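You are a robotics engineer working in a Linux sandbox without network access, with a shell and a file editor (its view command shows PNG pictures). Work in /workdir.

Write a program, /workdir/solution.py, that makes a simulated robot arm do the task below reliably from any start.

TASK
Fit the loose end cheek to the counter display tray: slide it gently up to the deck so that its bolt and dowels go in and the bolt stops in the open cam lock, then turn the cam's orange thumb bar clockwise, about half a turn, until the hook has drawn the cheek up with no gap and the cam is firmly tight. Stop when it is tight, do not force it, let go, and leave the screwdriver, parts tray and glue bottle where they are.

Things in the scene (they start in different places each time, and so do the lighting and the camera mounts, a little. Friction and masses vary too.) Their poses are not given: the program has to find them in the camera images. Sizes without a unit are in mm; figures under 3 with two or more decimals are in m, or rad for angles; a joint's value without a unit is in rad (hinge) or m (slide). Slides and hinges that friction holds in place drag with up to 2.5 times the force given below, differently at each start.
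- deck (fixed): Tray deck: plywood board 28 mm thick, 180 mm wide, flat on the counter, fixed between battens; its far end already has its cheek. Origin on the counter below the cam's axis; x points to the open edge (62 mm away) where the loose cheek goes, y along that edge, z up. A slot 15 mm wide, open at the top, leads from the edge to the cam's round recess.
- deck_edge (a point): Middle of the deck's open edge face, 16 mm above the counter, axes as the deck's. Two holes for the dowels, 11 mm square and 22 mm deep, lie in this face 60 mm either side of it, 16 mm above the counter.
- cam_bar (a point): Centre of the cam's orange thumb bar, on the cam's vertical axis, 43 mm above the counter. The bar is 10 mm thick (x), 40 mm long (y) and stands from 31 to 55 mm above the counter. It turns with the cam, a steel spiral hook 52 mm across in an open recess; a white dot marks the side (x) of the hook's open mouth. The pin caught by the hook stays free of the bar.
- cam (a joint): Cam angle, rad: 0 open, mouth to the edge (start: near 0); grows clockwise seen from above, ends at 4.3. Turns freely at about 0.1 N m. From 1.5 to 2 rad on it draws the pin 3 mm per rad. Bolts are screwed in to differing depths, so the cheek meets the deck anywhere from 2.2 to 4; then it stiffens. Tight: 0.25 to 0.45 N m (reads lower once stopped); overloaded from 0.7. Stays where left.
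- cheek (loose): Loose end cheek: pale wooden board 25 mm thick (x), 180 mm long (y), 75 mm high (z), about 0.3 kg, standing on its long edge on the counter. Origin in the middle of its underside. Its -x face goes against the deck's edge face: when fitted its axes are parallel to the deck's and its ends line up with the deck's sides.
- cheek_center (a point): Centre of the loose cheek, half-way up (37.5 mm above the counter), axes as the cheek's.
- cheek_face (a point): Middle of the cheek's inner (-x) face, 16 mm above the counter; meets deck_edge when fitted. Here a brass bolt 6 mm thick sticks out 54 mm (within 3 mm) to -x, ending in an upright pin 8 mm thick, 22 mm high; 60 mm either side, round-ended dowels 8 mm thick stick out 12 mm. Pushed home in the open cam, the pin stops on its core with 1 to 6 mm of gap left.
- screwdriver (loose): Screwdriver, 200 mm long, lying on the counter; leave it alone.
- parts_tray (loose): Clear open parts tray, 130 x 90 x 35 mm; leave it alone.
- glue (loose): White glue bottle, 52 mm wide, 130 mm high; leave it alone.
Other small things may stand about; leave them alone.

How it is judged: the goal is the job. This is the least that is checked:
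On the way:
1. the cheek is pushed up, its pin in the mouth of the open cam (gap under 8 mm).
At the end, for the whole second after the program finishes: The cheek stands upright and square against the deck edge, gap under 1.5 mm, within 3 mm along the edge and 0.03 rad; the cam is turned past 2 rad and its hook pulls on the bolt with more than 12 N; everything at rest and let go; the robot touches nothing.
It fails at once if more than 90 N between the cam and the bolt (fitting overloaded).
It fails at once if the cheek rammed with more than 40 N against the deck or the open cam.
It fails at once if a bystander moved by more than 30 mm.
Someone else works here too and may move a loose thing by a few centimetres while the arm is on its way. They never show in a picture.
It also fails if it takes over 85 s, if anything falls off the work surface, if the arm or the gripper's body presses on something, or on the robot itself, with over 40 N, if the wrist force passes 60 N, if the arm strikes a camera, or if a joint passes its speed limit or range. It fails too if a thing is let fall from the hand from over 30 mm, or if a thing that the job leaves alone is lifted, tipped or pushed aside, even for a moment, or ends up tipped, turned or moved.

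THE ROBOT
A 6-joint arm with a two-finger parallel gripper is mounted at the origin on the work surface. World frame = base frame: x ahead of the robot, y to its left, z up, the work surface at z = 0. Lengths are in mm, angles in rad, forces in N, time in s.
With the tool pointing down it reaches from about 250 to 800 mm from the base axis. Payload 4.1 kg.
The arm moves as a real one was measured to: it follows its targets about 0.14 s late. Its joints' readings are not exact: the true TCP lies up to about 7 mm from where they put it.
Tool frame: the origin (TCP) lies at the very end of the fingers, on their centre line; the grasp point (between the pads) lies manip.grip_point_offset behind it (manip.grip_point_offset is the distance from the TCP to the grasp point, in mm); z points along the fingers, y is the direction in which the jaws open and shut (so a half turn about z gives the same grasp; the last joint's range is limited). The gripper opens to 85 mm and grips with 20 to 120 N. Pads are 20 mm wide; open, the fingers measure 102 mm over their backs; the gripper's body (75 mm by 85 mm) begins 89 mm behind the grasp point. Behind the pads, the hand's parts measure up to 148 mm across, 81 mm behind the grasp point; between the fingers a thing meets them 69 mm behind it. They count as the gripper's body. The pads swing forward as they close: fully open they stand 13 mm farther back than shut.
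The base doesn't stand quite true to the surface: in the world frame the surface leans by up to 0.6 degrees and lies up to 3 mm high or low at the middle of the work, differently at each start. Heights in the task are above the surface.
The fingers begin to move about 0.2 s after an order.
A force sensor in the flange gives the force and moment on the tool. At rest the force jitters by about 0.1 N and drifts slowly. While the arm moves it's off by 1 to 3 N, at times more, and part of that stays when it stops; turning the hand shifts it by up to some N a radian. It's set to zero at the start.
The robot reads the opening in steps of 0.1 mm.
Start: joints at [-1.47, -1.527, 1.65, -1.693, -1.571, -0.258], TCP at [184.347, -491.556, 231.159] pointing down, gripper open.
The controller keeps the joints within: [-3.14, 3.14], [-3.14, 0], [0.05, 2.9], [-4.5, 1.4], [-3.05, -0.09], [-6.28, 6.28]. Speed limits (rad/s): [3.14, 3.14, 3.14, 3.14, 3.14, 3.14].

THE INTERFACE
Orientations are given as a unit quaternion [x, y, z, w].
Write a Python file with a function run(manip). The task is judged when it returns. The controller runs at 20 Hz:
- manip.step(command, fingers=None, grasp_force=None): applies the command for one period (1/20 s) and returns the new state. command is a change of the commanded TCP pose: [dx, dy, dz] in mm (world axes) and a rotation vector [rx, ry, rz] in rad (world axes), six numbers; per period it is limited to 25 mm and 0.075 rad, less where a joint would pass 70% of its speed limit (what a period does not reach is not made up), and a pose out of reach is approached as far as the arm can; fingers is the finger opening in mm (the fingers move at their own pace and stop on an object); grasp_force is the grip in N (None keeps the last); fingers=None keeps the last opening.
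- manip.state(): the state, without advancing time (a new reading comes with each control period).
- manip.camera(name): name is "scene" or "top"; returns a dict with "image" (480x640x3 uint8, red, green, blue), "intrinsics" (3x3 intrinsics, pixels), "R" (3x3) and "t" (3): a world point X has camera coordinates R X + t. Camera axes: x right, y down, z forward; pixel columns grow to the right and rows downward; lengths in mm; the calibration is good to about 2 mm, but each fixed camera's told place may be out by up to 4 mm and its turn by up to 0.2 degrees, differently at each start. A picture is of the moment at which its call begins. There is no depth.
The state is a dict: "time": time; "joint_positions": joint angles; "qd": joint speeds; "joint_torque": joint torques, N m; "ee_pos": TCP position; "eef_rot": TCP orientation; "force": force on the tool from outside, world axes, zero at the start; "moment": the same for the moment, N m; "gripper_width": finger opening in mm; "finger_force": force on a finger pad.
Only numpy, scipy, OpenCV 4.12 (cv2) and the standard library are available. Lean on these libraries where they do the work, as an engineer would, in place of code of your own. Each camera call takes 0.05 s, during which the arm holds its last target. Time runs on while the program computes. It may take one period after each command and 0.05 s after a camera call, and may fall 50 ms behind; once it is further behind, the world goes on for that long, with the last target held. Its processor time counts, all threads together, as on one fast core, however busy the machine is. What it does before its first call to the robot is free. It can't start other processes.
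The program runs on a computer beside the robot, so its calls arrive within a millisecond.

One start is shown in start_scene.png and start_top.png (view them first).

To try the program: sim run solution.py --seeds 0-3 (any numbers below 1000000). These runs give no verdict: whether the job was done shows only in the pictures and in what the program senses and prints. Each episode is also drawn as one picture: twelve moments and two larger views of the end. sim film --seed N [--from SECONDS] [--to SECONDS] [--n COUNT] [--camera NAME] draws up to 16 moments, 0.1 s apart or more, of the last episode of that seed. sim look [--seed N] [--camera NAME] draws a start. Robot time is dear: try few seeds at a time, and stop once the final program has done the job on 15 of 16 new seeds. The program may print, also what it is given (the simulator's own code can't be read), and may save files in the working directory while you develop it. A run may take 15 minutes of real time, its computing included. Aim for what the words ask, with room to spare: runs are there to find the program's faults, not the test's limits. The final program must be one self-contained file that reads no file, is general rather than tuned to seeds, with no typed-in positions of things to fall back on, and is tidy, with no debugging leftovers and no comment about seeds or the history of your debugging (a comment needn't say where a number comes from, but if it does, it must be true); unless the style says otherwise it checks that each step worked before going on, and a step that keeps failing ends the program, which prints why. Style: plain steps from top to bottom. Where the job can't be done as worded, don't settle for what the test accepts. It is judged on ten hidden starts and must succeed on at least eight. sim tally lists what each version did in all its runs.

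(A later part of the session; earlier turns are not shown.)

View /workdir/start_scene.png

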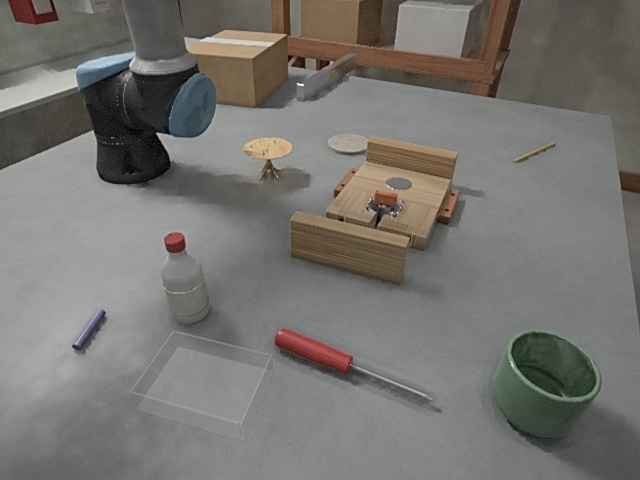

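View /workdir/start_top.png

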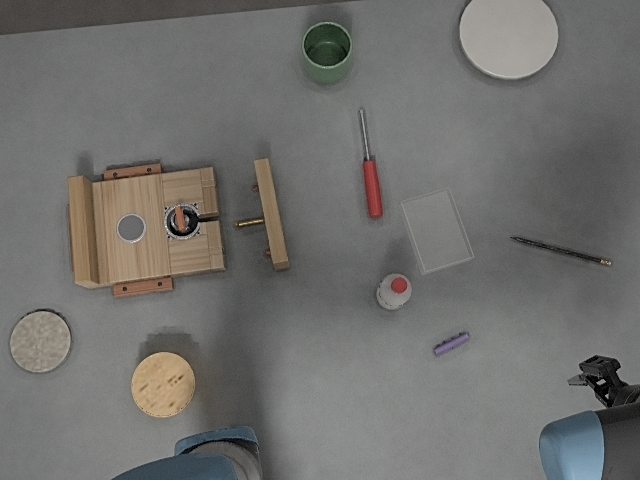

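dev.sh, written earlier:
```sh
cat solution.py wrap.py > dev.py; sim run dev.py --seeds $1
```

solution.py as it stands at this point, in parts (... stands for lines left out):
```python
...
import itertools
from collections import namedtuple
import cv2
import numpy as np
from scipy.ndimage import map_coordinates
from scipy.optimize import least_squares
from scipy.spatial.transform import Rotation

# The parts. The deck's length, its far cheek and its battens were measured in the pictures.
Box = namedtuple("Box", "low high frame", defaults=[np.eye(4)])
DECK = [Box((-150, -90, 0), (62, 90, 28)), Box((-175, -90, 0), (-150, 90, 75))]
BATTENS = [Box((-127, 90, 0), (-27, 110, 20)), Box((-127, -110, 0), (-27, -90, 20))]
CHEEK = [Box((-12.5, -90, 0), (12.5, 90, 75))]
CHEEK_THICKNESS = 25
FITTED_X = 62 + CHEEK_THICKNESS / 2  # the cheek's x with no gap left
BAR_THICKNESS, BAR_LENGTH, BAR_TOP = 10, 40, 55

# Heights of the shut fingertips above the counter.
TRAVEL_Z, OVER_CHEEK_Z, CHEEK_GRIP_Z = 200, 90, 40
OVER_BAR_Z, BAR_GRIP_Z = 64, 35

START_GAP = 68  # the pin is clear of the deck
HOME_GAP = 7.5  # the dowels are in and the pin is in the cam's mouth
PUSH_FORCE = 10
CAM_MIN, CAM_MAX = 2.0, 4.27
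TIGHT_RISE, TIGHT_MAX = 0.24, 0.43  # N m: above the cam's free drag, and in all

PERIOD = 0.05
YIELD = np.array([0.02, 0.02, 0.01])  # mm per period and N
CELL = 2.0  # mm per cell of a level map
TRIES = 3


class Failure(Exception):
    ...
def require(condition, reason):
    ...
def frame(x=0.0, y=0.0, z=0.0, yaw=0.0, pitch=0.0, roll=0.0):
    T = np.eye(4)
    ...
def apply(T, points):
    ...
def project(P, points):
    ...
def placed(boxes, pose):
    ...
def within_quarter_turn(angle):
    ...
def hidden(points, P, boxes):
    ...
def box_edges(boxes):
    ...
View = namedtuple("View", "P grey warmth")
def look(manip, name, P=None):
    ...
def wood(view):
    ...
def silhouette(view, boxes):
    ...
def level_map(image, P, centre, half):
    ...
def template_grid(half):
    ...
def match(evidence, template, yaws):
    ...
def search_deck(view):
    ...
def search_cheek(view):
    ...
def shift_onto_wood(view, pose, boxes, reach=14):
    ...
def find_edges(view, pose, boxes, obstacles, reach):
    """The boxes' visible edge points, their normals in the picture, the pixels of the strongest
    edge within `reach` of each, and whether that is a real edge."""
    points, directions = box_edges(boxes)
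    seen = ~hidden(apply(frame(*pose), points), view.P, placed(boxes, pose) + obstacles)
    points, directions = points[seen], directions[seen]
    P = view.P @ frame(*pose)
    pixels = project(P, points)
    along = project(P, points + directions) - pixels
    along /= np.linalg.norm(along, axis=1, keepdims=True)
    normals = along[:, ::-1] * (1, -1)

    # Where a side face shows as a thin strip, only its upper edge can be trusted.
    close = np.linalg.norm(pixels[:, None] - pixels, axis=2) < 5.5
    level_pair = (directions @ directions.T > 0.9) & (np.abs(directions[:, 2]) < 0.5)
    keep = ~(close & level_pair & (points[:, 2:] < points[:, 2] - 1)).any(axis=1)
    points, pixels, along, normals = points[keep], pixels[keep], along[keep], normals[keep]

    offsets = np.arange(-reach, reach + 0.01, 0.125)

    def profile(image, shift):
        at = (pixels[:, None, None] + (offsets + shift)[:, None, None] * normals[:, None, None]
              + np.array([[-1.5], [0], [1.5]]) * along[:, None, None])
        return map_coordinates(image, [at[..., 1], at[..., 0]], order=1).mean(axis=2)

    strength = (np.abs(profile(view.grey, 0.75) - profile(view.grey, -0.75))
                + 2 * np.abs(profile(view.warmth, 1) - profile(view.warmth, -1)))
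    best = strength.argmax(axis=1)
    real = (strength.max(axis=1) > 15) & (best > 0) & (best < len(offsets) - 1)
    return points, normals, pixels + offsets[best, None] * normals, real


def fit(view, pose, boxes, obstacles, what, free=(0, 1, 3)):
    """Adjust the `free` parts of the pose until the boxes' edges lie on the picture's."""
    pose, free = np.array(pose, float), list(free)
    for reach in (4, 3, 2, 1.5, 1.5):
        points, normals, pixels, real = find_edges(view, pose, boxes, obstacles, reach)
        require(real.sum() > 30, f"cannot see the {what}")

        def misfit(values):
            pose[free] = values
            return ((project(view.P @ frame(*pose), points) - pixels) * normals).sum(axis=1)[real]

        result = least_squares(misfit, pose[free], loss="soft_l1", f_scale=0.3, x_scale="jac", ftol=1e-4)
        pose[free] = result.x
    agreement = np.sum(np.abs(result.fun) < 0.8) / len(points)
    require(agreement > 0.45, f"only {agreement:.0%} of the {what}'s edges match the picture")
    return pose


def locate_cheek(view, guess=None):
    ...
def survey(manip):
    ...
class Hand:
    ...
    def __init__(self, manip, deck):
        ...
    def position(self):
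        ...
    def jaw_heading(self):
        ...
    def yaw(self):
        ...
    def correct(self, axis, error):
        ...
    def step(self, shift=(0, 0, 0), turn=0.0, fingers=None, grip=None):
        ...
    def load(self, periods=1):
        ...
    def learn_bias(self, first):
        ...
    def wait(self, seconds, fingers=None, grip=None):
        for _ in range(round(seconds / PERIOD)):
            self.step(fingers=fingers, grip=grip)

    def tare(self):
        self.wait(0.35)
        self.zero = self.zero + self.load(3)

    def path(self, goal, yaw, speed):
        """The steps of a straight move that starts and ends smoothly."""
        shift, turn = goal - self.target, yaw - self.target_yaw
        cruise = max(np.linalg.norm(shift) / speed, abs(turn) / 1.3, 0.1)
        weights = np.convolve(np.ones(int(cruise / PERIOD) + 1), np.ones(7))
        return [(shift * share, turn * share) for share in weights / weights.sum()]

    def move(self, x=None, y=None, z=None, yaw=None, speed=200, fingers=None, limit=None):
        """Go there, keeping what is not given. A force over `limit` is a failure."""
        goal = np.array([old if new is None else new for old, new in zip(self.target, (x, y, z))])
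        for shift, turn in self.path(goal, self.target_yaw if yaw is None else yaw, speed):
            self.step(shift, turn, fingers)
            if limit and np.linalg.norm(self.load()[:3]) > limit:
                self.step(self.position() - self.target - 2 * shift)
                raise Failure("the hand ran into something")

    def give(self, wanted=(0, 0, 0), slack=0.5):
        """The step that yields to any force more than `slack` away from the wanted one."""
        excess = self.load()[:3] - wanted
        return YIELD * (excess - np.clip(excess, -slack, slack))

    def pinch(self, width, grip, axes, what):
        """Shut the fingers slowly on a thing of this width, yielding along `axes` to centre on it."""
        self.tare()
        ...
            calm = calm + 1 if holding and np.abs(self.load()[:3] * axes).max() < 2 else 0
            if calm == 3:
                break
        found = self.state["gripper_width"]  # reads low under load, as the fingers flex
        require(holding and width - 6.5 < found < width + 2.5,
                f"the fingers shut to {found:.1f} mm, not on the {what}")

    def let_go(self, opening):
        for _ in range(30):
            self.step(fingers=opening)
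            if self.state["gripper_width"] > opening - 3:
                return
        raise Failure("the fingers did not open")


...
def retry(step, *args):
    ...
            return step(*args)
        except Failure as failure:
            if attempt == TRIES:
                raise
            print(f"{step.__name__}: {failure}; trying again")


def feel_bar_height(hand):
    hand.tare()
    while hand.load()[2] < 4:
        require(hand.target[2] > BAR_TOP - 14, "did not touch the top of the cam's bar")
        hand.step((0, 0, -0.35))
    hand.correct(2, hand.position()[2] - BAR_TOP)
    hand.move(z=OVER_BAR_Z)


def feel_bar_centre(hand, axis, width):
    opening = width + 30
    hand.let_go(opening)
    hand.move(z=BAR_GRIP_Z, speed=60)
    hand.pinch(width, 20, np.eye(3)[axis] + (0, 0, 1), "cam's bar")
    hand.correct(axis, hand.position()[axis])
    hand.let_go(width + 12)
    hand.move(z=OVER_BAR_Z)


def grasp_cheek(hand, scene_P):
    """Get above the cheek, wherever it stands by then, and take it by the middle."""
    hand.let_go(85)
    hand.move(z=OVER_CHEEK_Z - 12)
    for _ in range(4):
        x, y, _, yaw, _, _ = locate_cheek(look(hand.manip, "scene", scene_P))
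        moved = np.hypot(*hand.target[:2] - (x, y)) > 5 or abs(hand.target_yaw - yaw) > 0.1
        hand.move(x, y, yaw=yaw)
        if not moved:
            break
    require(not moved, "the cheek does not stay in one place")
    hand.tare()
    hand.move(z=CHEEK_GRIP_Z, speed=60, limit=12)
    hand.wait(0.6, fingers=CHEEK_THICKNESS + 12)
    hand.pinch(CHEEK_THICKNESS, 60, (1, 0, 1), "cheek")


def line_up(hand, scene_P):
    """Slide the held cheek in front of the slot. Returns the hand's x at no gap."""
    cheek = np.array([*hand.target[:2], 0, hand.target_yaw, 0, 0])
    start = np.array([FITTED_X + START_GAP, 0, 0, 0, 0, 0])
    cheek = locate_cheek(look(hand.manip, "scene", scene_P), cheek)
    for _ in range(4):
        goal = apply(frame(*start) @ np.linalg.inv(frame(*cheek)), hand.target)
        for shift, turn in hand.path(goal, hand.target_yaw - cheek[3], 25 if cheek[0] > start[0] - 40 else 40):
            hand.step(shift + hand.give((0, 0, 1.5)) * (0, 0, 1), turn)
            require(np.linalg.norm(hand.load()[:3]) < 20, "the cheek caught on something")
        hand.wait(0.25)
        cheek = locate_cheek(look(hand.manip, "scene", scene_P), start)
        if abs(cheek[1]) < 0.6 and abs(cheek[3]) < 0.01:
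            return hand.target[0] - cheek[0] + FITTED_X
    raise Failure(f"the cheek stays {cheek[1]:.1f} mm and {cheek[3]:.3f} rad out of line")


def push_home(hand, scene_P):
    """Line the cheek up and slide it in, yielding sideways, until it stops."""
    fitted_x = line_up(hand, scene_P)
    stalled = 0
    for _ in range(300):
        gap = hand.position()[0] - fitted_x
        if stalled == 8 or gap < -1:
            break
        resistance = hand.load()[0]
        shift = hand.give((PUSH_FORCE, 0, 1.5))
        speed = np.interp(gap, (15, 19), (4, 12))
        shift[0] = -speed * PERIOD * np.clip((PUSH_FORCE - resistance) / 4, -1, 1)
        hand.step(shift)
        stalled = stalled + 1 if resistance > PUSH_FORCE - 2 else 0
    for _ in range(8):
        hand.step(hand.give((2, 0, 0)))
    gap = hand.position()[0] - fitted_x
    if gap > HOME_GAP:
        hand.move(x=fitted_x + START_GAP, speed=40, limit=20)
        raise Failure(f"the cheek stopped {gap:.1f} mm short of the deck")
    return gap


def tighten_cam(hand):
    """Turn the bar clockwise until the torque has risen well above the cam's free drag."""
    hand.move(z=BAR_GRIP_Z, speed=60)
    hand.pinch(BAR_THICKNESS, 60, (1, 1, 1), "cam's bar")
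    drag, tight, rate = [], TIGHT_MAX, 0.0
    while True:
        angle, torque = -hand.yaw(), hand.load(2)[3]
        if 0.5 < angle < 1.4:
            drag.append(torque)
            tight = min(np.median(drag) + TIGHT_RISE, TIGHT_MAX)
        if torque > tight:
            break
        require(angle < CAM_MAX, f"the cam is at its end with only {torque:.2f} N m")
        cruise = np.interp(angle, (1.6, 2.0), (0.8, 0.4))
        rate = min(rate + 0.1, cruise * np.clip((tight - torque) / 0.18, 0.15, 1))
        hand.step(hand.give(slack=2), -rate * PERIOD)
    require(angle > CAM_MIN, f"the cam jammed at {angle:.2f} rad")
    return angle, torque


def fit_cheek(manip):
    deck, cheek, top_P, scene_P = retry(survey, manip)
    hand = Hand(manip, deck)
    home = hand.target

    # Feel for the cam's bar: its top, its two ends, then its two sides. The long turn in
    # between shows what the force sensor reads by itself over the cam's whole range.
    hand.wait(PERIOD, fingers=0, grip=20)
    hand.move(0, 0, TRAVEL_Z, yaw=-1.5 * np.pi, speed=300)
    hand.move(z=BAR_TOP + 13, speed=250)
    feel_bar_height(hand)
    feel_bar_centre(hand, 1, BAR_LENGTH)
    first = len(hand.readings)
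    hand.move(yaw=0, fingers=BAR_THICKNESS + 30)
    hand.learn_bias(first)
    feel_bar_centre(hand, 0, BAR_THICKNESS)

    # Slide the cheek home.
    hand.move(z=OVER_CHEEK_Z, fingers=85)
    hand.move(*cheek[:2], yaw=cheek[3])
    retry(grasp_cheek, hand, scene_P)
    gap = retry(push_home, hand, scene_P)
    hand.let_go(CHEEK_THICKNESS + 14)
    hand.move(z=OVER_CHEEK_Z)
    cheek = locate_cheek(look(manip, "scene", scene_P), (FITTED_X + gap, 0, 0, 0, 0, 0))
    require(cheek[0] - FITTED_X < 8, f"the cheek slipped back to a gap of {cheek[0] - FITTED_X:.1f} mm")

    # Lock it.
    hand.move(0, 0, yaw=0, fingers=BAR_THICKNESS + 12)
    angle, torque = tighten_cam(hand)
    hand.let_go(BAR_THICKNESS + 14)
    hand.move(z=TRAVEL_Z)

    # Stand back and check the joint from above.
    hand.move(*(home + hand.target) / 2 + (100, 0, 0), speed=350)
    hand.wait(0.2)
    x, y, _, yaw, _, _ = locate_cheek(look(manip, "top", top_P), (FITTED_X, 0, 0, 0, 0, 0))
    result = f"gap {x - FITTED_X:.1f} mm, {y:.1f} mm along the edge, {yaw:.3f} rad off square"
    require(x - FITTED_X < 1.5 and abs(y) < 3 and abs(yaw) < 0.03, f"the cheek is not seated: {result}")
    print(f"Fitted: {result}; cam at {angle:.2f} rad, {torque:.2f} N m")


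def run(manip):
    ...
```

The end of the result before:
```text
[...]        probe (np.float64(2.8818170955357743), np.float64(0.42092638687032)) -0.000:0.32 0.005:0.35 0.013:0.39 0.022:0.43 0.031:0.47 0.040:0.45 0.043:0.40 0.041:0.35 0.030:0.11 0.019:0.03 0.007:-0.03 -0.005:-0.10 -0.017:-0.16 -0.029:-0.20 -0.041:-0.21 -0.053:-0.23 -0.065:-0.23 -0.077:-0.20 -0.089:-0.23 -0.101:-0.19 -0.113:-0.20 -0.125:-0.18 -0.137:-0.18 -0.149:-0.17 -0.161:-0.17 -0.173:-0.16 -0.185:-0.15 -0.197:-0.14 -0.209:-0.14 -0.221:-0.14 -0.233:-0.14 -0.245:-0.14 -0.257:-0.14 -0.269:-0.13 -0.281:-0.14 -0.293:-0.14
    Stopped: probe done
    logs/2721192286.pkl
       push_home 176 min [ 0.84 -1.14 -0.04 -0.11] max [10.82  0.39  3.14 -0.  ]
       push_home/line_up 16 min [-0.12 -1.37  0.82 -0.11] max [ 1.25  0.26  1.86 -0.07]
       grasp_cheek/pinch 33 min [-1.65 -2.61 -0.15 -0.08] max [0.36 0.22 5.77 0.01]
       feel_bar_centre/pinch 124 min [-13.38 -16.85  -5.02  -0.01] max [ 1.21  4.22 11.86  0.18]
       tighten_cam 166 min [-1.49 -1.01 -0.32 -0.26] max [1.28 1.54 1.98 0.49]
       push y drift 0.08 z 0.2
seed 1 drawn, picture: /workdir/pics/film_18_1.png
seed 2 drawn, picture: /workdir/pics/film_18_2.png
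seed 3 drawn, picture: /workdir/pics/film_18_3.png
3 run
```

```bash
cd /workdir; cat > ov.py <<'E'
import pickle,sys
from solution import *
np.set_printoptions(precision=3,suppress=True)
LOG,PICS=pickle.load(open(sys.argv[1],'rb'))
out=[]
for P,g,w,guess in PICS[1:7]:
    v=View(P,g.astype(np.float32),w.astype(np.float32)); c=locate_cheek(v,guess); print(guess,c)
    p,n,px,real=find_edges(v,c,CHEEK,DECK,2.5); q=project(P@frame(*c),p)
    s=5; im=cv2.cvtColor(cv2.resize(np.clip(v.grey*1.4,0,255).astype(np.uint8),None,fx=s,fy=s,interpolation=cv2.INTER_CUBIC),cv2.COLOR_GRAY2BGR)
    for a,b,r in zip(q,px,real):
        cv2.circle(im,tuple(np.round((a+.5)*s-.5).astype(int)),1,(0,255,0),-1)
        if r and np.linalg.norm(a-b)>.6: cv2.circle(im,tuple(np.round((b+.5)*s-.5).astype(int)),2,(0,0,255),-1)
    m=(q.mean(0)*s).astype(int); out.append(im[m[1]-260:m[1]+260,m[0]-400:m[0]+400])
if len(out)%2: out.append(out[-1]*0)
cv2.imwrite('z.png',np.vstack([np.hstack(out[i:i+2]) for i in range(0,len(out),2)]))
E
python3 ov.py logs/2727628291.pkl
```

View /workdir/z.png

```text
None [151.742  -3.88    0.     -0.058   0.      0.   ]
[151.641  -3.876   0.     -0.057   0.      0.   ] [151.279  -3.74    0.     -0.064   0.      0.   ]
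[142.5   0.    0.    0.    0.    0. ] [144.474  -0.313   0.      0.015   0.      0.   ]
[142.5   0.    0.    0.    0.    0. ] [142.633   0.127   0.      0.007   0.      0.   ]
(np.float64(78.75557793940024), 0, 0, 0, 0, 0) [78.497  0.743  0.     0.007  0.     0.   ]
```

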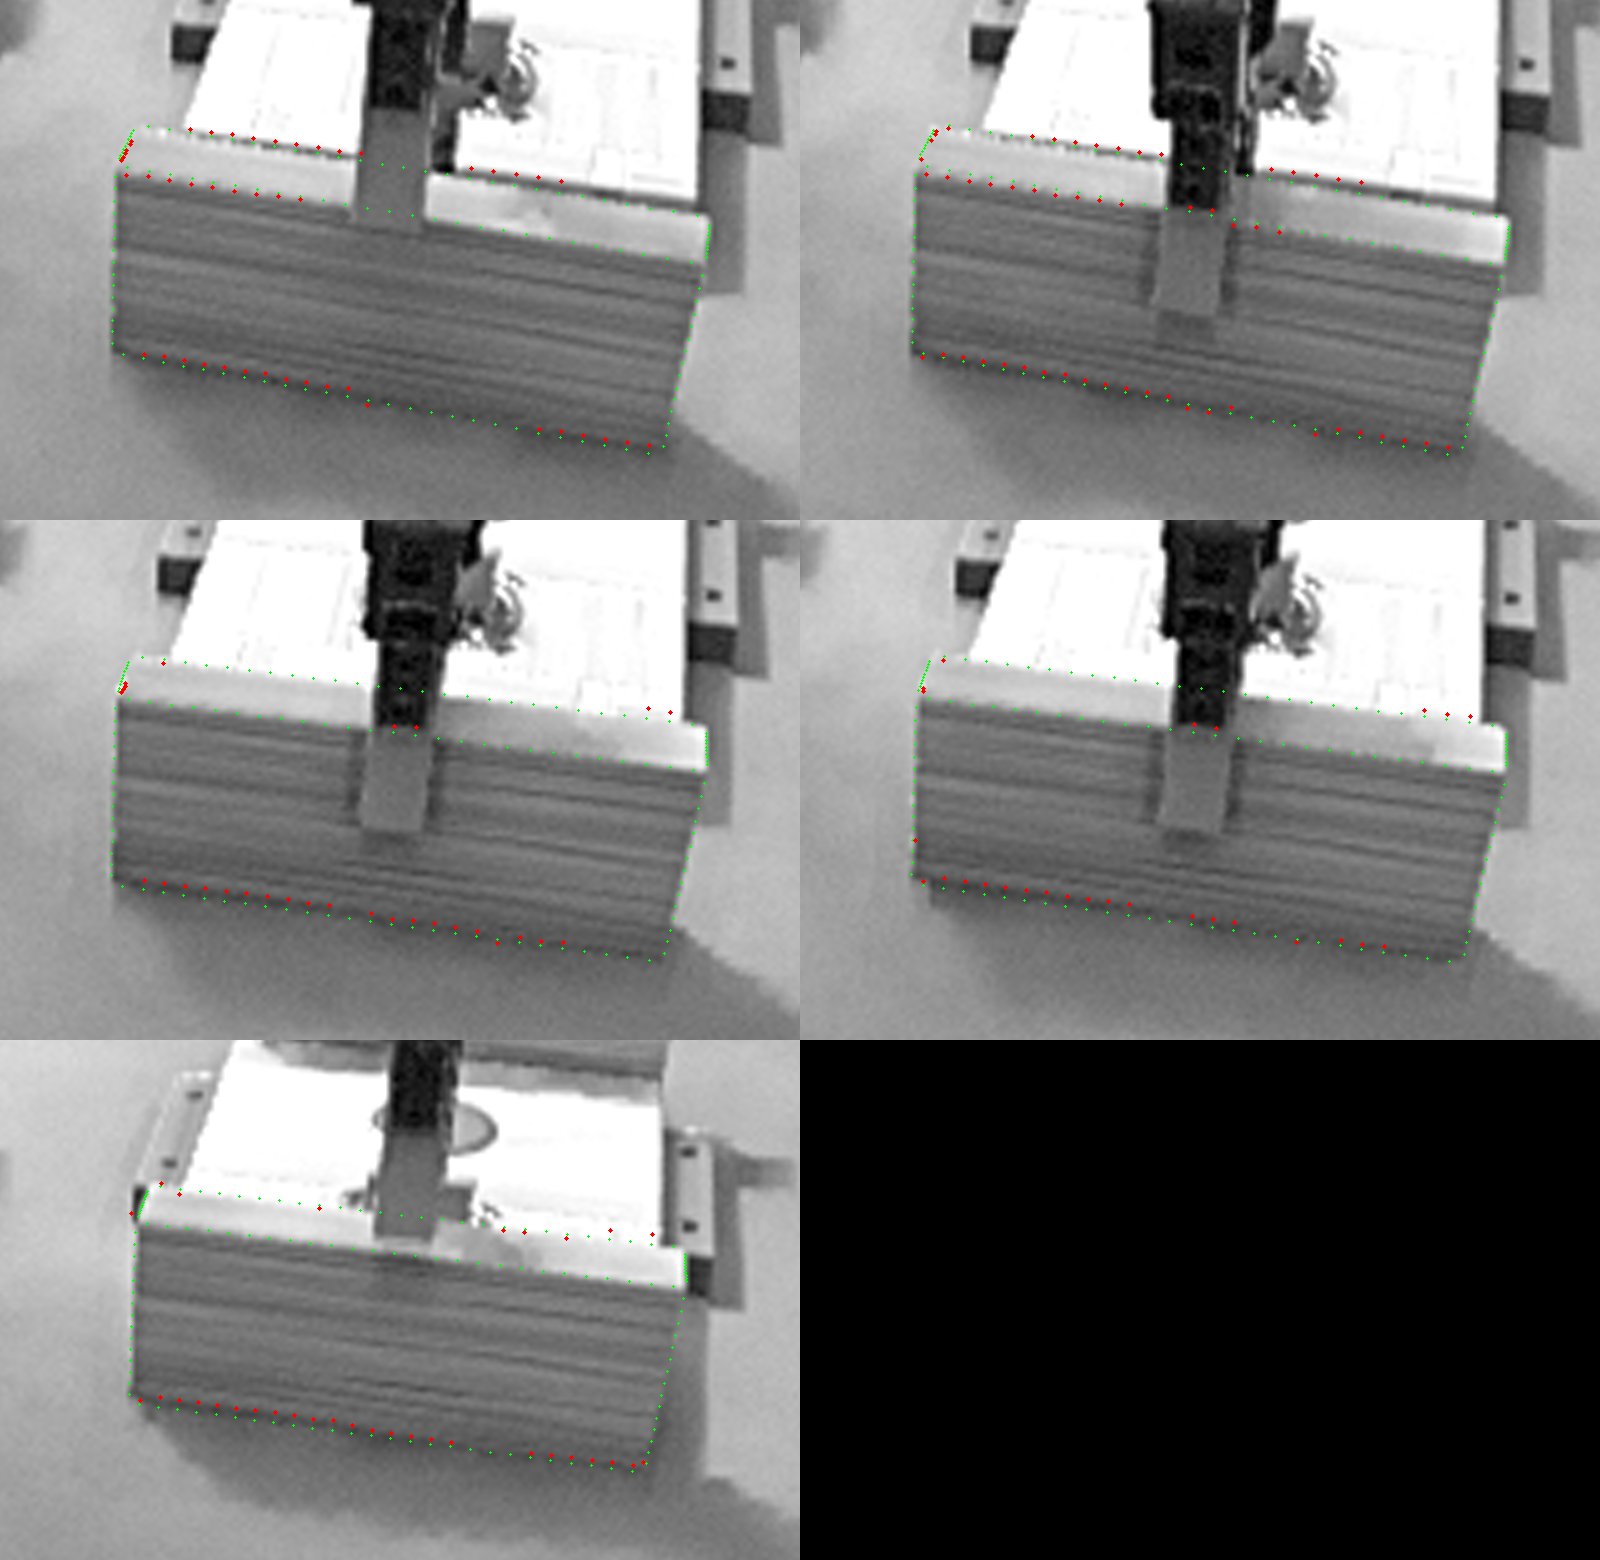

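```bash
cd /workdir; python3 - <<'E'
s=open('solution.py').read()
def rep(a,b):
    global s
    assert s.count(a)==1,a
    s=s.replace(a,b)
rep('''CHEEK_THICKNESS = 25
''','''CHEEK_THICKNESS, CHEEK_TOP = 25, 75
''')
rep('''TRAVEL_Z, OVER_CHEEK_Z, CHEEK_GRIP_Z = 200, 90, 40
OVER_BAR_Z, BAR_GRIP_Z = 64, 35

START_GAP = 68  # the pin is clear of the deck
HOME_GAP = 7.5  # the dowels are in and the pin is in the cam's mouth
PUSH_FORCE = 10
CAM_MIN, CAM_MAX = 2.0, 4.27
TIGHT_RISE, TIGHT_MAX = 0.24, 0.43  # N m: above the cam's free drag, and in all
''','''TRAVEL_Z, OVER_CHEEK_Z, CHEEK_GRIP_Z = 200, 86, 40
OVER_BAR_Z, BAR_GRIP_Z = 64, 35

START_X = FITTED_X + 68  # the pin is clear of the deck
HOME_GAP = 7  # the dowels are in and the pin is in the cam's mouth
PUSH_FORCE, PRESS_FORCE = 10, 1.5  # N: towards the deck, and down on the counter
TURN_MIN, TURN_MAX = 2.1, 4.35  # rad of the hand, which leads the cam a little as the fingers twist
TIGHT_RISE, TIGHT_MAX = 0.25, 0.43  # N m: above the cam's free drag, and in all
''')
rep('''                self.step(self.position() - self.target - 2 * shift)
                raise Failure("the hand ran into something")
''','''                self.step(self.position() - self.target - 2 * shift)
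                raise Failure("the hand ran into something")

    def straddle(self, top, z):
        """Lower the open fingers to z, feeling the way while their tips pass a thing's top."""
        level = top - 13 * (self.state["gripper_width"] / 85) ** 2  # open fingers stand back
        self.move(z=level + 4, speed=100)
        self.tare()
        self.move(z=level - 4, speed=10, limit=6)
        self.move(z=z, speed=60, limit=12)
''')
rep("def let_go(self, opening)","def open(self, opening)")
s=s.replace("hand.let_go(","hand.open(")
rep('''def feel_bar_height(hand):
''','''def feel_bar_height(hand):
    """Touch the top of the cam's bar with the shut fingers."""
''')
rep('''    opening = width + 30
    hand.open(opening)
    hand.move(z=BAR_GRIP_Z, speed=60)
''','''    """Centre the hand on the cam's bar along one axis."""
    hand.open(width + 30)
    hand.straddle(BAR_TOP, BAR_GRIP_Z)
''')
a=s.index("def grasp_cheek"); b=s.index("def tighten_cam")
s=s[:a]+'''def grasp_cheek(hand, scene_P):
    """Get above the cheek, wherever it stands by then, and take it by the middle."""
    hand.open(85)
    hand.move(z=CHEEK_TOP)
    for _ in range(4):
        x, y, _, yaw, _, _ = locate_cheek(look(hand.manip, "scene", scene_P))
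        moved = np.hypot(*hand.target[:2] - (x, y)) > 5 or abs(hand.target_yaw - yaw) > 0.1
        hand.move(x, y, yaw=yaw)
        if not moved:
            break
    require(not moved, "the cheek does not stay in one place")
    hand.straddle(CHEEK_TOP, CHEEK_GRIP_Z)
    hand.wait(0.6, fingers=CHEEK_THICKNESS + 12)
    hand.pinch(CHEEK_THICKNESS, 60, (1, 0, 1), "cheek")


def line_up(hand, scene_P):
    """Slide the held cheek in front of the slot: the jaws square it, the camera centres it."""
    goal_y = 0.0
    for _ in range(4):
        for shift, turn in hand.path((START_X, goal_y, hand.target[2]), 0, speed=30):
            hand.step(shift + hand.give((0, 0, PRESS_FORCE)) * (0, 0, 1), turn)
            require(np.linalg.norm(hand.load()[:3]) < 20, "the cheek caught on something")
        hand.wait(0.25)
        x, y, _, yaw, _, _ = locate_cheek(look(hand.manip, "scene", scene_P), (START_X, 0, 0, 0, 0, 0))
        require(abs(x - START_X) < 5 and abs(yaw) < 0.05, "the cheek did not follow the hand")
        if abs(y) < 0.5:
            return
        goal_y -= y
    raise Failure(f"the cheek stays {y:.1f} mm out of line")


def push_home(hand, scene_P):
    """Line the cheek up and slide it in, yielding sideways, until it stops. Returns the gap left."""
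    line_up(hand, scene_P)
    stalled = 0
    for _ in range(300):
        gap, resistance = hand.position()[0] - FITTED_X, hand.load()[0]
        stalled = stalled + 1 if resistance > PUSH_FORCE - 2 else 0
        if stalled == 10 or gap < -3:
            break
        speed = np.interp(gap, (15, 19), (4, 12)) * np.clip((PUSH_FORCE - resistance) / 4, -1, 1)
        hand.step((-speed * PERIOD, *hand.give((0, 0, PRESS_FORCE))[1:]))
    for _ in range(8):
        hand.step(hand.give((2, 0, 0)))
    gap = hand.position()[0] - FITTED_X
    if gap > HOME_GAP:
        hand.move(x=START_X, speed=40, limit=20)
        raise Failure(f"the cheek stopped {gap:.1f} mm short of the deck")
    return gap


'''+s[b:]
rep('''    hand.move(z=BAR_GRIP_Z, speed=60)
    hand.pinch(BAR_THICKNESS''','''    hand.straddle(BAR_TOP, BAR_GRIP_Z)
    hand.pinch(BAR_THICKNESS''')
rep('''        if torque > tight:
            break
        require(angle < CAM_MAX, f"the cam is at its end with only {torque:.2f} N m")
''','''        require(angle < TURN_MAX, "the cam reached its end without tightening")
        if torque > tight:
            break
''')
rep("CAM_MIN","TURN_MIN")
rep('''    hand.move(*(home + hand.target) / 2 + (100, 0, 0), speed=350)
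    hand.wait(0.2)
''','''    hand.move(*home, speed=300)
    hand.wait(0.3)
''')
rep('''    def path(self, goal, yaw, speed):
        """The steps of a straight move that starts and ends smoothly."""
        shift, turn = goal - self.target,''','''    def path(self, goal, yaw, speed):
        """The steps of a straight move that starts and ends smoothly."""
        shift, turn = np.subtract(goal, self.target),''')
rep("goal = np.array([old if new is None else new for old, new in zip(self.target, (x, y, z))])","goal = [old if new is None else new for old, new in zip(self.target, (x, y, z))]")
open('solution.py','w').write(s)
E
sh dev.sh 4-11
```

```text
seed 4: ran (60.62 s, 0.42 s of it while the program computed)
  peaks (forces smoothed over 0.04 s; joint_speed as a share of its limit): {'wrist_N': 10.62, 'joint_speed': 0.59}
  printed:
      t 0.0 cheek [161.823  -6.617  -0.136] hand  
      correct 2 -2.0
      correct 1 -0.0
      correct 0 1.1
      t 27.5 cheek [161.697  -6.604  -0.14 ] hand [161.8  -6.6  77.7] -0.136
      t 34.5 cheek [143.132  -0.126  -0.001] hand [142.8  -0.   40.3] -0.001
      t 44.6 cheek [76.064  0.122 -0.001] hand [75.3  0.2 78.5] 0.0
      t 59.2 cheek [74.014 -0.73   0.001] hand [ 646.8 -243.3  231.1] -2.687
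    Fitted: gap -0.5 mm, -0.7 mm along the edge, 0.001 rad off square; cam at 2.68 rad, 0.40 N m
    logs/2851192008.pkl
       push_home 181 min [ 2.16 -0.88 -0.68 -0.07] max [10.53  1.15  2.31  0.02]
       push_home/line_up 25 min [-0.42 -1.33 -0.57 -0.1 ] max [ 2.49  0.19  1.07 -0.01]
       grasp_cheek/pinch 34 min [-1.92 -3.13 -0.2  -0.02] max [0.21 0.25 6.05 0.01]
       feel_bar_centre/pinch 116 min [-0.37 -1.91 -0.28 -0.16] max [6.52 0.44 4.45 0.01]
       tighten_cam 94 min [-1.1  -0.28 -0.46 -0.1 ] max [1.08 2.67 2.62 0.41]
       push y drift 0.14 z -0.26
       drag 0.146
seed 5: ran (62.71 s, 0.36 s of it while the program computed)
  peaks (forces smoothed over 0.04 s; joint_speed as a share of its limit): {'wrist_N': 18.11, 'joint_speed': 0.6}
  printed:
      t 0.0 cheek [144.244  -6.703  -0.196] hand  
      correct 2 -3.1
      correct 1 -2.3
      correct 0 -1.4
      t 27.5 cheek [143.956  -6.929  -0.202] hand [144.2  -6.7  77.7] -0.196
      t 34.1 cheek [143.443  -0.117  -0.002] hand [142.6  -0.   40.5] -0.002
      t 43.2 cheek [81.057  0.381  0.001] hand [79.   0.2 78.7] 0.0
      t 61.3 cheek [74.696 -1.409  0.005] hand [ 625.6 -304.6  231.1] -4.029
    Fitted: gap 0.2 mm, -1.4 mm along the edge, 0.005 rad off square; cam at 4.02 rad, 0.40 N m
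    logs/2851245126.pkl
       push_home 162 min [ 0.77 -1.    0.38 -0.11] max [10.45  0.81  3.02 -0.01]
       push_home/line_up 16 min [-0.37 -1.4   0.67 -0.11] max [1.71 0.02 2.09 0.05]
       grasp_cheek/pinch 34 min [-2.08 -2.88 -0.12 -0.01] max [0.27 0.41 6.16 0.09]
       feel_bar_centre/pinch 119 min [ -7.06 -13.74  -2.33  -0.09] max [1.19 0.28 9.83 0.02]
       tighten_cam 162 min [-1.39 -1.33 -0.95 -0.08] max [2.28 2.4  3.31 0.41]
       push y drift 0.16 z 0.53
       drag 0.14
seed 6: ran (61.36 s, 0.36 s of it while the program computed)
  peaks (forces smoothed over 0.04 s; joint_speed as a share of its limit): {'wrist_N': 13.55, 'joint_speed': 0.6}
  printed:
      t 0.0 cheek [174.691   8.659  -0.069] hand  
      correct 2 -1.6
      correct 1 -1.2
      correct 0 2.5
      t 27.3 cheek [174.275   8.447  -0.072] hand [174.7   8.6  77.7] -0.069
      t 34.7 cheek [143.362   0.377   0.   ] hand [142.9   0.3  40.5] -0.0
      t 44.5 cheek [76.888  0.553  0.   ] hand [76.   0.2 78.6] 0.0
      t 60.0 cheek [74.166 -0.885  0.012] hand [ 588.7 -319.5  231.1] -2.997
    Fitted: gap -0.3 mm, -0.9 mm along the edge, 0.012 rad off square; cam at 2.99 rad, 0.40 N m
    logs/2850565733.pkl
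       push_home 177 min [ 1.4  -0.53  0.36 -0.01] max [10.68  0.96  3.04  0.03]
       push_home/line_up 33 min [-0.27 -0.12 -0.3  -0.04] max [2.78 1.41 1.7  0.01]
       grasp_cheek/pinch 33 min [-2.04 -2.47 -0.05 -0.03] max [0.2  0.09 5.2  0.01]
       feel_bar_centre/pinch 116 min [-0.23 -8.96 -0.91 -0.01] max [10.8   0.33  8.01  0.08]
       tighten_cam 112 min [-0.93 -0.57 -0.78  0.13] max [2.36 2.96 2.66 0.41]
       push y drift -0.07 z 0.1
       drag 0.135
seed 7: ran (60.94 s, 0.44 s of it while the program computed)
  peaks (forces smoothed over 0.04 s; joint_speed as a share of its limit): {'wrist_N': 16.17, 'joint_speed': 0.6}
  printed:
      t 0.0 cheek [152.118  21.829   0.15 ] hand  
      correct 2 -0.6
      correct 1 -1.8
      correct 0 3.3
      t 27.7 cheek [151.743  21.718   0.151] hand [152.1  21.8  77.7] 0.15
      t 34.8 cheek [142.721   0.049   0.003] hand [142.7   0.4  40.5] 0.0
      t 44.6 cheek [77.43   0.476  0.005] hand [75.8  0.3 78.7] 0.0
      t 59.5 cheek [74.179 -1.619  0.007] hand [ 641.1 -273.2  231.1] -2.791
    Fitted: gap -0.3 mm, -1.6 mm along the edge, 0.007 rad off square; cam at 2.78 rad, 0.42 N m
    logs/2850513050.pkl
       push_home 177 min [ 1.94 -0.93  0.08 -0.02] max [10.59  2.17  3.41  0.05]
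       push_home/line_up 27 min [-0.25  0.42 -0.42 -0.08] max [1.76 2.4  1.76 0.06]
       grasp_cheek/pinch 34 min [-1.29 -2.08 -0.26 -0.11] max [0.3  0.44 5.37 0.01]
       feel_bar_centre/pinch 125 min [ -0.48 -12.09  -2.92  -0.02] max [13.87  0.48  8.18  0.13]
       tighten_cam 99 min [-0.57 -1.03  0.55  0.15] max [1.78 1.19 3.42 0.43]
       push y drift -0.13 z 0.59
       drag 0.173
seed 8: ran (63.88 s, 0.38 s of it while the program computed)
  peaks (forces smoothed over 0.04 s; joint_speed as a share of its limit): {'wrist_N': 23.86, 'joint_speed': 0.61}
  printed:
      t 0.0 cheek [171.281  -6.596  -0.055] hand  
      correct 2 -4.6
      correct 1 -3.7
      correct 0 -5.7
      t 28.1 cheek [169.17   -7.062  -0.041] hand [171.3  -6.6  77.7] -0.055
      t 35.4 cheek [142.417   0.349   0.015] hand [142.9   0.   40.4] -0.0
      t 44.7 cheek [79.294  0.69   0.011] hand [78.5  0.2 78.5] 0.0
      t 62.5 cheek [74.796 -1.719  0.004] hand [ 527.3 -436.3  231.1] -3.928
    Fitted: gap 0.3 mm, -1.7 mm along the edge, 0.004 rad off square; cam at 3.92 rad, 0.39 N m
    logs/2904039110.pkl
       push_home 165 min [ 2.41 -0.75 -0.   -0.03] max [10.54  0.4   1.7   0.01]
       push_home/line_up 30 min [ 0.6  -1.03  0.4  -0.1 ] max [ 2.85 -0.03  1.31 -0.02]
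       grasp_cheek/pinch 34 min [-0.37 -2.42 -0.27 -0.14] max [0.52 0.08 5.31 0.01]
       feel_bar_centre/pinch 128 min [-16.2  -16.95  -5.09  -0.01] max [ 1.43  0.78 11.91  0.13]
       tighten_cam 158 min [-1.02 -1.01 -0.27  0.13] max [2.42 1.77 3.04 0.4 ]
       push y drift 0.09 z 0.02
       drag 0.14
seed 9: ran (65.47 s, 0.37 s of it while the program computed)
  peaks (forces smoothed over 0.04 s; joint_speed as a share of its limit): {'wrist_N': 24.81, 'joint_speed': 0.6}
  printed:
      t 0.0 cheek [165.457  24.946   0.179] hand  
      correct 2 -6.2
      correct 1 -4.3
      correct 0 -0.7
      t 27.9 cheek [165.43   24.893   0.179] hand [165.4  24.9  77.7] 0.179
      t 35.5 cheek [143.468   0.818   0.002] hand [143.    0.5  40.6] 0.0
      t 36.3 cheek [143.093   0.33   -0.001] hand [142.8  -0.3  40.6] 0.0
      t 45.3 cheek [80.678  0.466 -0.002] hand [79.1 -0.3 78.6] 0.0
      t 64.1 cheek [74.248 -1.514  0.003] hand [ 495.8 -465.7  231.1] -4.054
    Fitted: gap -0.3 mm, -1.5 mm along the edge, 0.003 rad off square; cam at 4.04 rad, 0.42 N m
    logs/2906118562.pkl
       push_home 161 min [ 1.56 -0.47 -0.35 -0.  ] max [10.43  4.4   3.56  0.08]
       push_home/line_up 48 min [-0.54 -0.36 -1.09  0.05] max [3.48 4.76 2.15 0.15]
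       grasp_cheek/pinch 35 min [-1.46 -2.87 -0.11 -0.  ] max [0.11 0.16 5.16 0.17]
       feel_bar_centre/pinch 121 min [ -4.01 -17.49  -4.05  -0.01] max [ 1.42  0.7  13.06  0.16]
       tighten_cam 178 min [-1.63 -0.59 -0.11  0.14] max [1.78 2.45 2.97 0.43]
       push y drift -0.18 z -0.06
       drag 0.155
seed 10: ran (63.07 s, 0.37 s of it while the program computed)
  peaks (forces smoothed over 0.04 s; joint_speed as a share of its limit): {'wrist_N': 24.23, 'joint_speed': 0.59}
  printed:
      t 0.0 cheek [159.323 -22.191   0.151] hand  
      correct 2 -2.4
      correct 1 -3.8
      correct 0 4.8
      t 27.7 cheek [159.394 -21.798   0.153] hand [159.3 -22.2  77.7] 0.151
      t 35.0 cheek [143.589  -0.273  -0.003] hand [142.7  -0.2  40.2] 0.0
      t 44.4 cheek [79.233  0.459 -0.003] hand [78.   0.2 78.5] 0.0
      t 61.7 cheek [74.329 -1.571  0.003] hand [ 625.1 -277.1  231.1] -3.372
    Fitted: gap -0.2 mm, -1.6 mm along the edge, 0.003 rad off square; cam at 3.36 rad, 0.44 N m
    logs/2904496417.pkl
       push_home 167 min [ 1.82 -2.18 -0.99 -0.01] max [10.7   0.79  2.06  0.05]
       push_home/line_up 30 min [-0.8  -4.13 -0.42 -0.04] max [ 1.96 -0.58  3.43  0.04]
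       grasp_cheek/pinch 34 min [-3.79 -3.39 -0.25 -0.07] max [0.14 0.41 6.15 0.01]
       feel_bar_centre/pinch 121 min [ -0.46 -16.92  -2.68  -0.23] max [15.22  3.17 13.53  0.02]
       tighten_cam 147 min [-2.17 -0.18 -1.56 -0.14] max [2.02 3.48 2.91 0.45]
       push y drift 0.31 z 0.06
       drag 0.205
seed 11: ran (61.31 s, 0.36 s of it while the program computed)
  peaks (forces smoothed over 0.04 s; joint_speed as a share of its limit): {'wrist_N': 17.41, 'joint_speed': 0.59}
  printed:
      t 0.0 cheek [146.196  26.819  -0.155] hand  
      correct 2 -7.3
      correct 1 -1.4
      correct 0 -5.5
      t 28.5 cheek [146.112  26.62   -0.156] hand [146.2  26.8  77.7] -0.155
      t 35.7 cheek [143.271   0.241   0.004] hand [142.5   0.5  40.3] -0.0
      t 45.9 cheek [75.782  0.022  0.003] hand [74.6  0.2 78.5] 0.0
      t 59.9 cheek [73.781 -0.629  0.011] hand [ 630.5 -171.8  231.1] -2.547
    Fitted: gap -0.7 mm, -0.6 mm along the edge, 0.011 rad off square; cam at 2.53 rad, 0.37 N m
    logs/2899192027.pkl
       push_home 184 min [-0.1  -1.24 -0.23 -0.03] max [10.84  2.74  3.2   0.01]
       push_home/line_up 29 min [-0.72  0.21 -1.36 -0.11] max [ 0.25  2.57  0.91 -0.  ]
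       grasp_cheek/pinch 33 min [-1.85 -3.3  -0.1  -0.12] max [0.2  0.16 6.93 0.01]
       feel_bar_centre/pinch 124 min [-15.67 -10.3   -2.65  -0.06] max [0.94 0.39 8.16 0.04]
       tighten_cam 86 min [-1.28 -0.61  0.09 -0.08] max [0.86 1.04 2.23 0.38]
       push y drift -0.27 z -0.15
       drag 0.118
seed 4 drawn, picture: /workdir/pics/film_26_4.png
seed 5 drawn, picture: /workdir/pics/film_26_5.png
seed 6 drawn, picture: /workdir/pics/film_26_6.png
seed 7 drawn, picture: /workdir/pics/film_26_7.png
seed 8 drawn, picture: /workdir/pics/film_26_8.png
seed 9 drawn, picture: /workdir/pics/film_26_9.png
seed 10 drawn, picture: /workdir/pics/film_26_10.png
seed 11 drawn, picture: /workdir/pics/film_26_11.png
8 run
```

```bash
cd /workdir; cat > off.py <<'E'
import pickle,glob,sys
import numpy as np
src=open('solution.py').read()
V={'base':[], 'cauchy':[('soft_l1','cauchy')],
 'chroma-first':[('''(np.abs(profile(view.grey, 0.75) - profile(view.grey, -0.75))
                + 2 *''','''((reach<3)*np.abs(profile(view.grey, 0.75) - profile(view.grey, -0.75))
                + 2 *''')],
 'chroma4':[('+ 2 * np.abs(profile(view.warmth','+ 4 * np.abs(profile(view.warmth')],
 'nearobst':[('''    points, pixels, along, normals = points[keep]''','''    others = box_edges(obstacles)[0]
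    others = project(view.P, others[~hidden(others, view.P, placed(boxes, pose) + obstacles)])
    keep &= np.linalg.norm(pixels[:, None] - others, axis=2).min(axis=1) > 5
    points, pixels, along, normals = points[keep]''')],
 'more':[('(4, 3, 2, 1.5, 1.5)','(4, 4, 3, 3, 2, 2, 1.5, 1.5)')]}
V['cf+near']=V['chroma-first']+V['nearobst']
V['more+near']=V['more']+V['nearobst']
np.set_printoptions(precision=3,suppress=True,linewidth=200)
logs=[pickle.load(open(f,'rb')) for f in sorted(glob.glob('logs/2*.pkl'))[1:]]
for name,reps in V.items():
    s=src
    for a,b in reps: assert a in s; s=s.replace(a,b)
    g={}; exec(s,g); E=[];F=[];ag=[]
    g['require']=lambda c,r: ag.append(int(r.split()[1][:-1])) if '%' in r else None
    for LOG,P in logs:
        mk=lambda p:g['View'](p[0],p[1].astype(np.float32),p[2].astype(np.float32))
        t=g['locate_cheek'](mk(P[0])); E.append((g['locate_cheek'](mk(P[1]))-t)[[0,1,3]])
        p=[p for p in P if p[3] is not None and p[3][0]==142.5][-1]
        F.append((g['locate_cheek'](mk(p))-g['locate_cheek'](mk(p),p[3]))[[0,1,3]])
    print(name,'rms',np.sqrt(np.mean(np.square(E),0)),'max',np.abs(E).max(0),'held search-vs-guess',np.abs(F).max(0),'min agree',min(ag))
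E
python3 off.py
```

```text
base rms [0.707 0.215 0.007] max [2.107 0.462 0.018] held search-vs-guess [0.013 0.019 0.   ] min agree 70
cauchy rms [0.755 0.246 0.005] max [2.45  0.618 0.013] held search-vs-guess [0.039 0.023 0.001] min agree 68
chroma-first rms [0.703 0.219 0.007] max [2.089 0.45  0.018] held search-vs-guess [0.011 0.02  0.   ] min agree 70
chroma4 rms [0.679 0.194 0.008] max [1.66  0.443 0.021] held search-vs-guess [0.081 0.045 0.   ] min agree 70
nearobst rms [0.714 0.257 0.005] max [2.289 0.54  0.013] held search-vs-guess [0.033 0.069 0.001] min agree 69
more rms [0.705 0.217 0.007] max [2.105 0.444 0.016] held search-vs-guess [0.019 0.014 0.   ] min agree 70
cf+near rms [0.717 0.251 0.005] max [2.293 0.519 0.013] held search-vs-guess [0.041 0.008 0.   ] min agree 69
more+near rms [0.721 0.257 0.005] max [2.315 0.519 0.013] held search-vs-guess [0.031 0.022 0.001] min agree 68
```

```bash
cd /workdir; python3 - <<'E'
s=open('solution.py').read()
def rep(a,b):
    global s
    assert s.count(a)==1,a
    s=s.replace(a,b)
rep('''(1, 0, 1), "cheek")
''','''(1, 0, 1), "cheek")
    held = locate_cheek(look(hand.manip, "scene", scene_P))
    require(np.hypot(*hand.target[:2] - held[:2]) < 6, "the cheek is not held by its middle")
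''')
rep("BAR_TOP - 14","BAR_TOP - 18")
open('solution.py','w').write(s)
E
mk(){ cat solution.py wrap.py > $1.py; cat >> $1.py; }
mk fa <<'E'
_sv=survey
def survey(m):
    d,c,a,b=_sv(m); return d,c+(30,-30,0,.3,0,0),a,b
_l2=locate_cheek
def locate_cheek(v,g=None):
    r=_l2(v,g)
    if g is not None and g[0]==START_X: r[1]+=2.8
    return r
E
mk fb <<'E'
_l2=locate_cheek; N=[0]
def locate_cheek(v,g=None):
    r=_l2(v,g); N[0]+=1
    if N[0] in(2,3): r[0]+=42
    if g is not None and g[0]==START_X and not any(l['tag']=='push_home' for l in LOG): r[1]-=7
    return r
E
mk fc <<'E'
_l2=locate_cheek; N=[0]
def locate_cheek(v,g=None):
    r=_l2(v,g); N[0]+=1
    if N[0] in(2,3): r[1]+=25; r[0]+=12
    return r
E
sim run fa.py --seeds 12; sim run fb.py --seeds 13; sim run fc.py --seeds 14
```

```text
seed 12: ran (64.47 s, 0.37 s of it while the program computed)
  peaks (forces smoothed over 0.04 s; joint_speed as a share of its limit): {'wrist_N': 24.35, 'joint_speed': 0.6}
  printed:
      t 0.0 cheek [152.921 -15.845  -0.165] hand  
      correct 2 -3.8
      correct 1 -4.7
      correct 0 -2.5
      t 28.1 cheek [152.572 -15.758  -0.171] hand [182.9 -45.9  77.7] 0.135
      t 28.7 cheek [152.719 -16.224  -0.164] hand [157.7 -20.7  75. ] -0.12
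      t 34.5 cheek [152.762 -16.181  -0.166] hand [152.4 -16.2  40.4] -0.164
      t 35.8 cheek [142.596  -0.585  -0.005] hand [142.8  -0.2  40.4] -0.001
      t 36.6 cheek [142.186  -2.239  -0.001] hand [142.5  -2.   40.4] -0.0
      t 37.4 cheek [142.253  -2.672  -0.   ] hand [142.5  -2.4  40.4] -0.0
      t 47.5 cheek [75.303 -2.004 -0.004] hand [74.7 -2.3 78.5] 0.0
      t 63.1 cheek [74.006 -1.814  0.005] hand [ 641.1 -230.4  231.1] -2.592
    Fitted: gap -0.5 mm, -1.8 mm along the edge, 0.005 rad off square; cam at 2.58 rad, 0.44 N m
    logs/3014679190.pkl
       push_home 183 min [-0.15 -0.92 -0.6  -0.03] max [10.51  3.36  3.66  0.01]
       push_home/line_up 52 min [-0.6  -4.23 -1.99 -0.19] max [2.92 3.23 3.84 0.02]
       grasp_cheek/pinch 33 min [-2.2  -3.4  -0.19 -0.07] max [0.04 0.25 7.18 0.01]
       feel_bar_centre/pinch 123 min [-11.71 -17.28  -4.11  -0.18] max [ 1.87  1.02 13.72  0.04]
       tighten_cam 113 min [-1.22 -0.13 -0.31 -0.17] max [0.82 1.4  1.75 0.46]
       push y drift 0.08 z -0.24
       drag 0.223
seed 12 drawn, picture: /workdir/pics/film_27_12.png
1 run
seed 13: ran (70.13 s, 0.42 s of it while the program computed)
  peaks (forces smoothed over 0.04 s; joint_speed as a share of its limit): {'wrist_N': 23.88, 'joint_speed': 0.6}
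  printed:
      t 0.0 cheek [144.685  27.075  -0.214] hand  
      correct 2 -3.8
      correct 1 -4.8
      correct 0 1.2
      t 27.7 cheek [144.241  26.658  -0.223] hand [144.7  27.1  77.6] -0.214
      t 28.4 cheek [147.397  39.639  -0.202] hand [179.4  26.8  75. ] -0.222
      t 28.9 cheek [147.5    40.912  -0.217] hand [188.6  36.5  75. ] -0.208
      t 29.6 cheek [144.276  26.744  -0.221] hand [154.4  40.7  75. ] -0.214
    grasp_cheek: the cheek does not stay in one place; trying again
      t 30.6 cheek [144.297  26.712  -0.221] hand [144.3  26.7  75. ] -0.221
      t 36.5 cheek [144.56   26.727  -0.221] hand [143.9  26.8  40.4] -0.221
      t 38.0 cheek [142.892   0.612  -0.002] hand [142.5   0.6  40.6] -0.0
      t 38.9 cheek [142.95    6.017  -0.   ] hand [142.5   6.1  40.6] 0.0
      t 39.7 cheek [142.972   7.008  -0.001] hand [142.5   7.1  40.6] -0.0
    push_home: the cheek stopped 51.4 mm short of the deck; trying again
      t 44.3 cheek [142.895   0.347  -0.001] hand [142.6   0.5  40.6] 0.0
      t 54.3 cheek [76.373  0.445 -0.006] hand [75.3  0.3 78.6] 0.0
      t 68.7 cheek [74.596 -1.234  0.006] hand [ 635.1 -303.6  231.1] -2.607
    Fitted: gap 0.1 mm, -1.2 mm along the edge, 0.006 rad off square; cam at 2.59 rad, 0.43 N m
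    logs/3074667485.pkl
       push_home 254 min [-4.51 -4.23 -1.26 -0.03] max [14.14  3.18  3.18  0.04]
       push_home/line_up 75 min [ -3.87 -10.63  -0.77  -0.06] max [ 0.8   3.51 11.86  0.12]
       grasp_cheek/pinch 35 min [-2.6 -2.1 -0.2 -0. ] max [0.37 0.71 5.18 0.13]
       feel_bar_centre/pinch 120 min [ -0.49 -17.12  -3.23  -0.18] max [ 6.29  2.78 12.49  0.02]
       tighten_cam 89 min [-1.14 -0.63 -0.76 -0.13] max [1.09 2.96 2.61 0.44]
       push y drift -6.74 z 0.15
       drag 0.173
seed 13 drawn, picture: /workdir/pics/film_28_13.png
1 run
seed 14: ran (69.98 s, 0.33 s of it while the program computed)
  peaks (forces smoothed over 0.04 s; joint_speed as a share of its limit): {'wrist_N': 12.39, 'joint_speed': 0.61}
  printed:
      t 0.0 cheek [162.763   3.503   0.09 ] hand  
      correct 2 -4.8
      correct 1 -1.0
      correct 0 0.1
      t 27.0 cheek [161.96    3.311   0.092] hand [162.7   3.5  77.7] 0.09
      t 27.5 cheek [162.496   3.452   0.097] hand [171.3  22.3  75. ] 0.091
      t 33.3 cheek [176.04    4.638   0.086] hand [174.1  28.4  40.4] 0.097
    grasp_cheek: the cheek is not held by its middle; trying again
      t 34.5 cheek [176.124   4.708   0.079] hand [174.3  28.6  68.2] 0.097
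      t 35.1 cheek [175.836   4.554   0.079] hand [175.7  10.5  75. ] 0.084
      t 40.9 cheek [175.466   4.559   0.082] hand [176.    4.6  40.4] 0.079
      t 42.7 cheek [140.685   0.002   0.004] hand [143.    0.1  40.3] -0.0
      t 52.4 cheek [77.242  0.333  0.001] hand [76.6  0.2 78.5] 0.0
      t 68.6 cheek [74.058 -1.378  0.002] hand [ 477.6 -483.8  231.1] -3.328
    Fitted: gap -0.4 mm, -1.4 mm along the edge, 0.002 rad off square; cam at 3.31 rad, 0.42 N m
    logs/3127246397.pkl
       push_home 174 min [ 1.13 -1.04 -0.6  -0.01] max [10.4   0.74  1.98  0.03]
       push_home/line_up 34 min [ 0.46 -0.35 -0.41  0.01] max [2.94 0.63 1.35 0.12]
       grasp_cheek/pinch 67 min [-4.3  -2.71 -0.96 -0.06] max [0.94 0.18 5.75 0.13]
       feel_bar_centre/pinch 107 min [-0.19 -8.26 -1.36 -0.15] max [0.92 0.33 6.76 0.01]
       tighten_cam 125 min [-0.83 -0.38 -0.6  -0.11] max [1.97 2.23 1.81 0.43]
       push y drift -0.02 z -0.24
       drag 0.157
seed 14 drawn, picture: /workdir/pics/film_29_14.png
1 run
```

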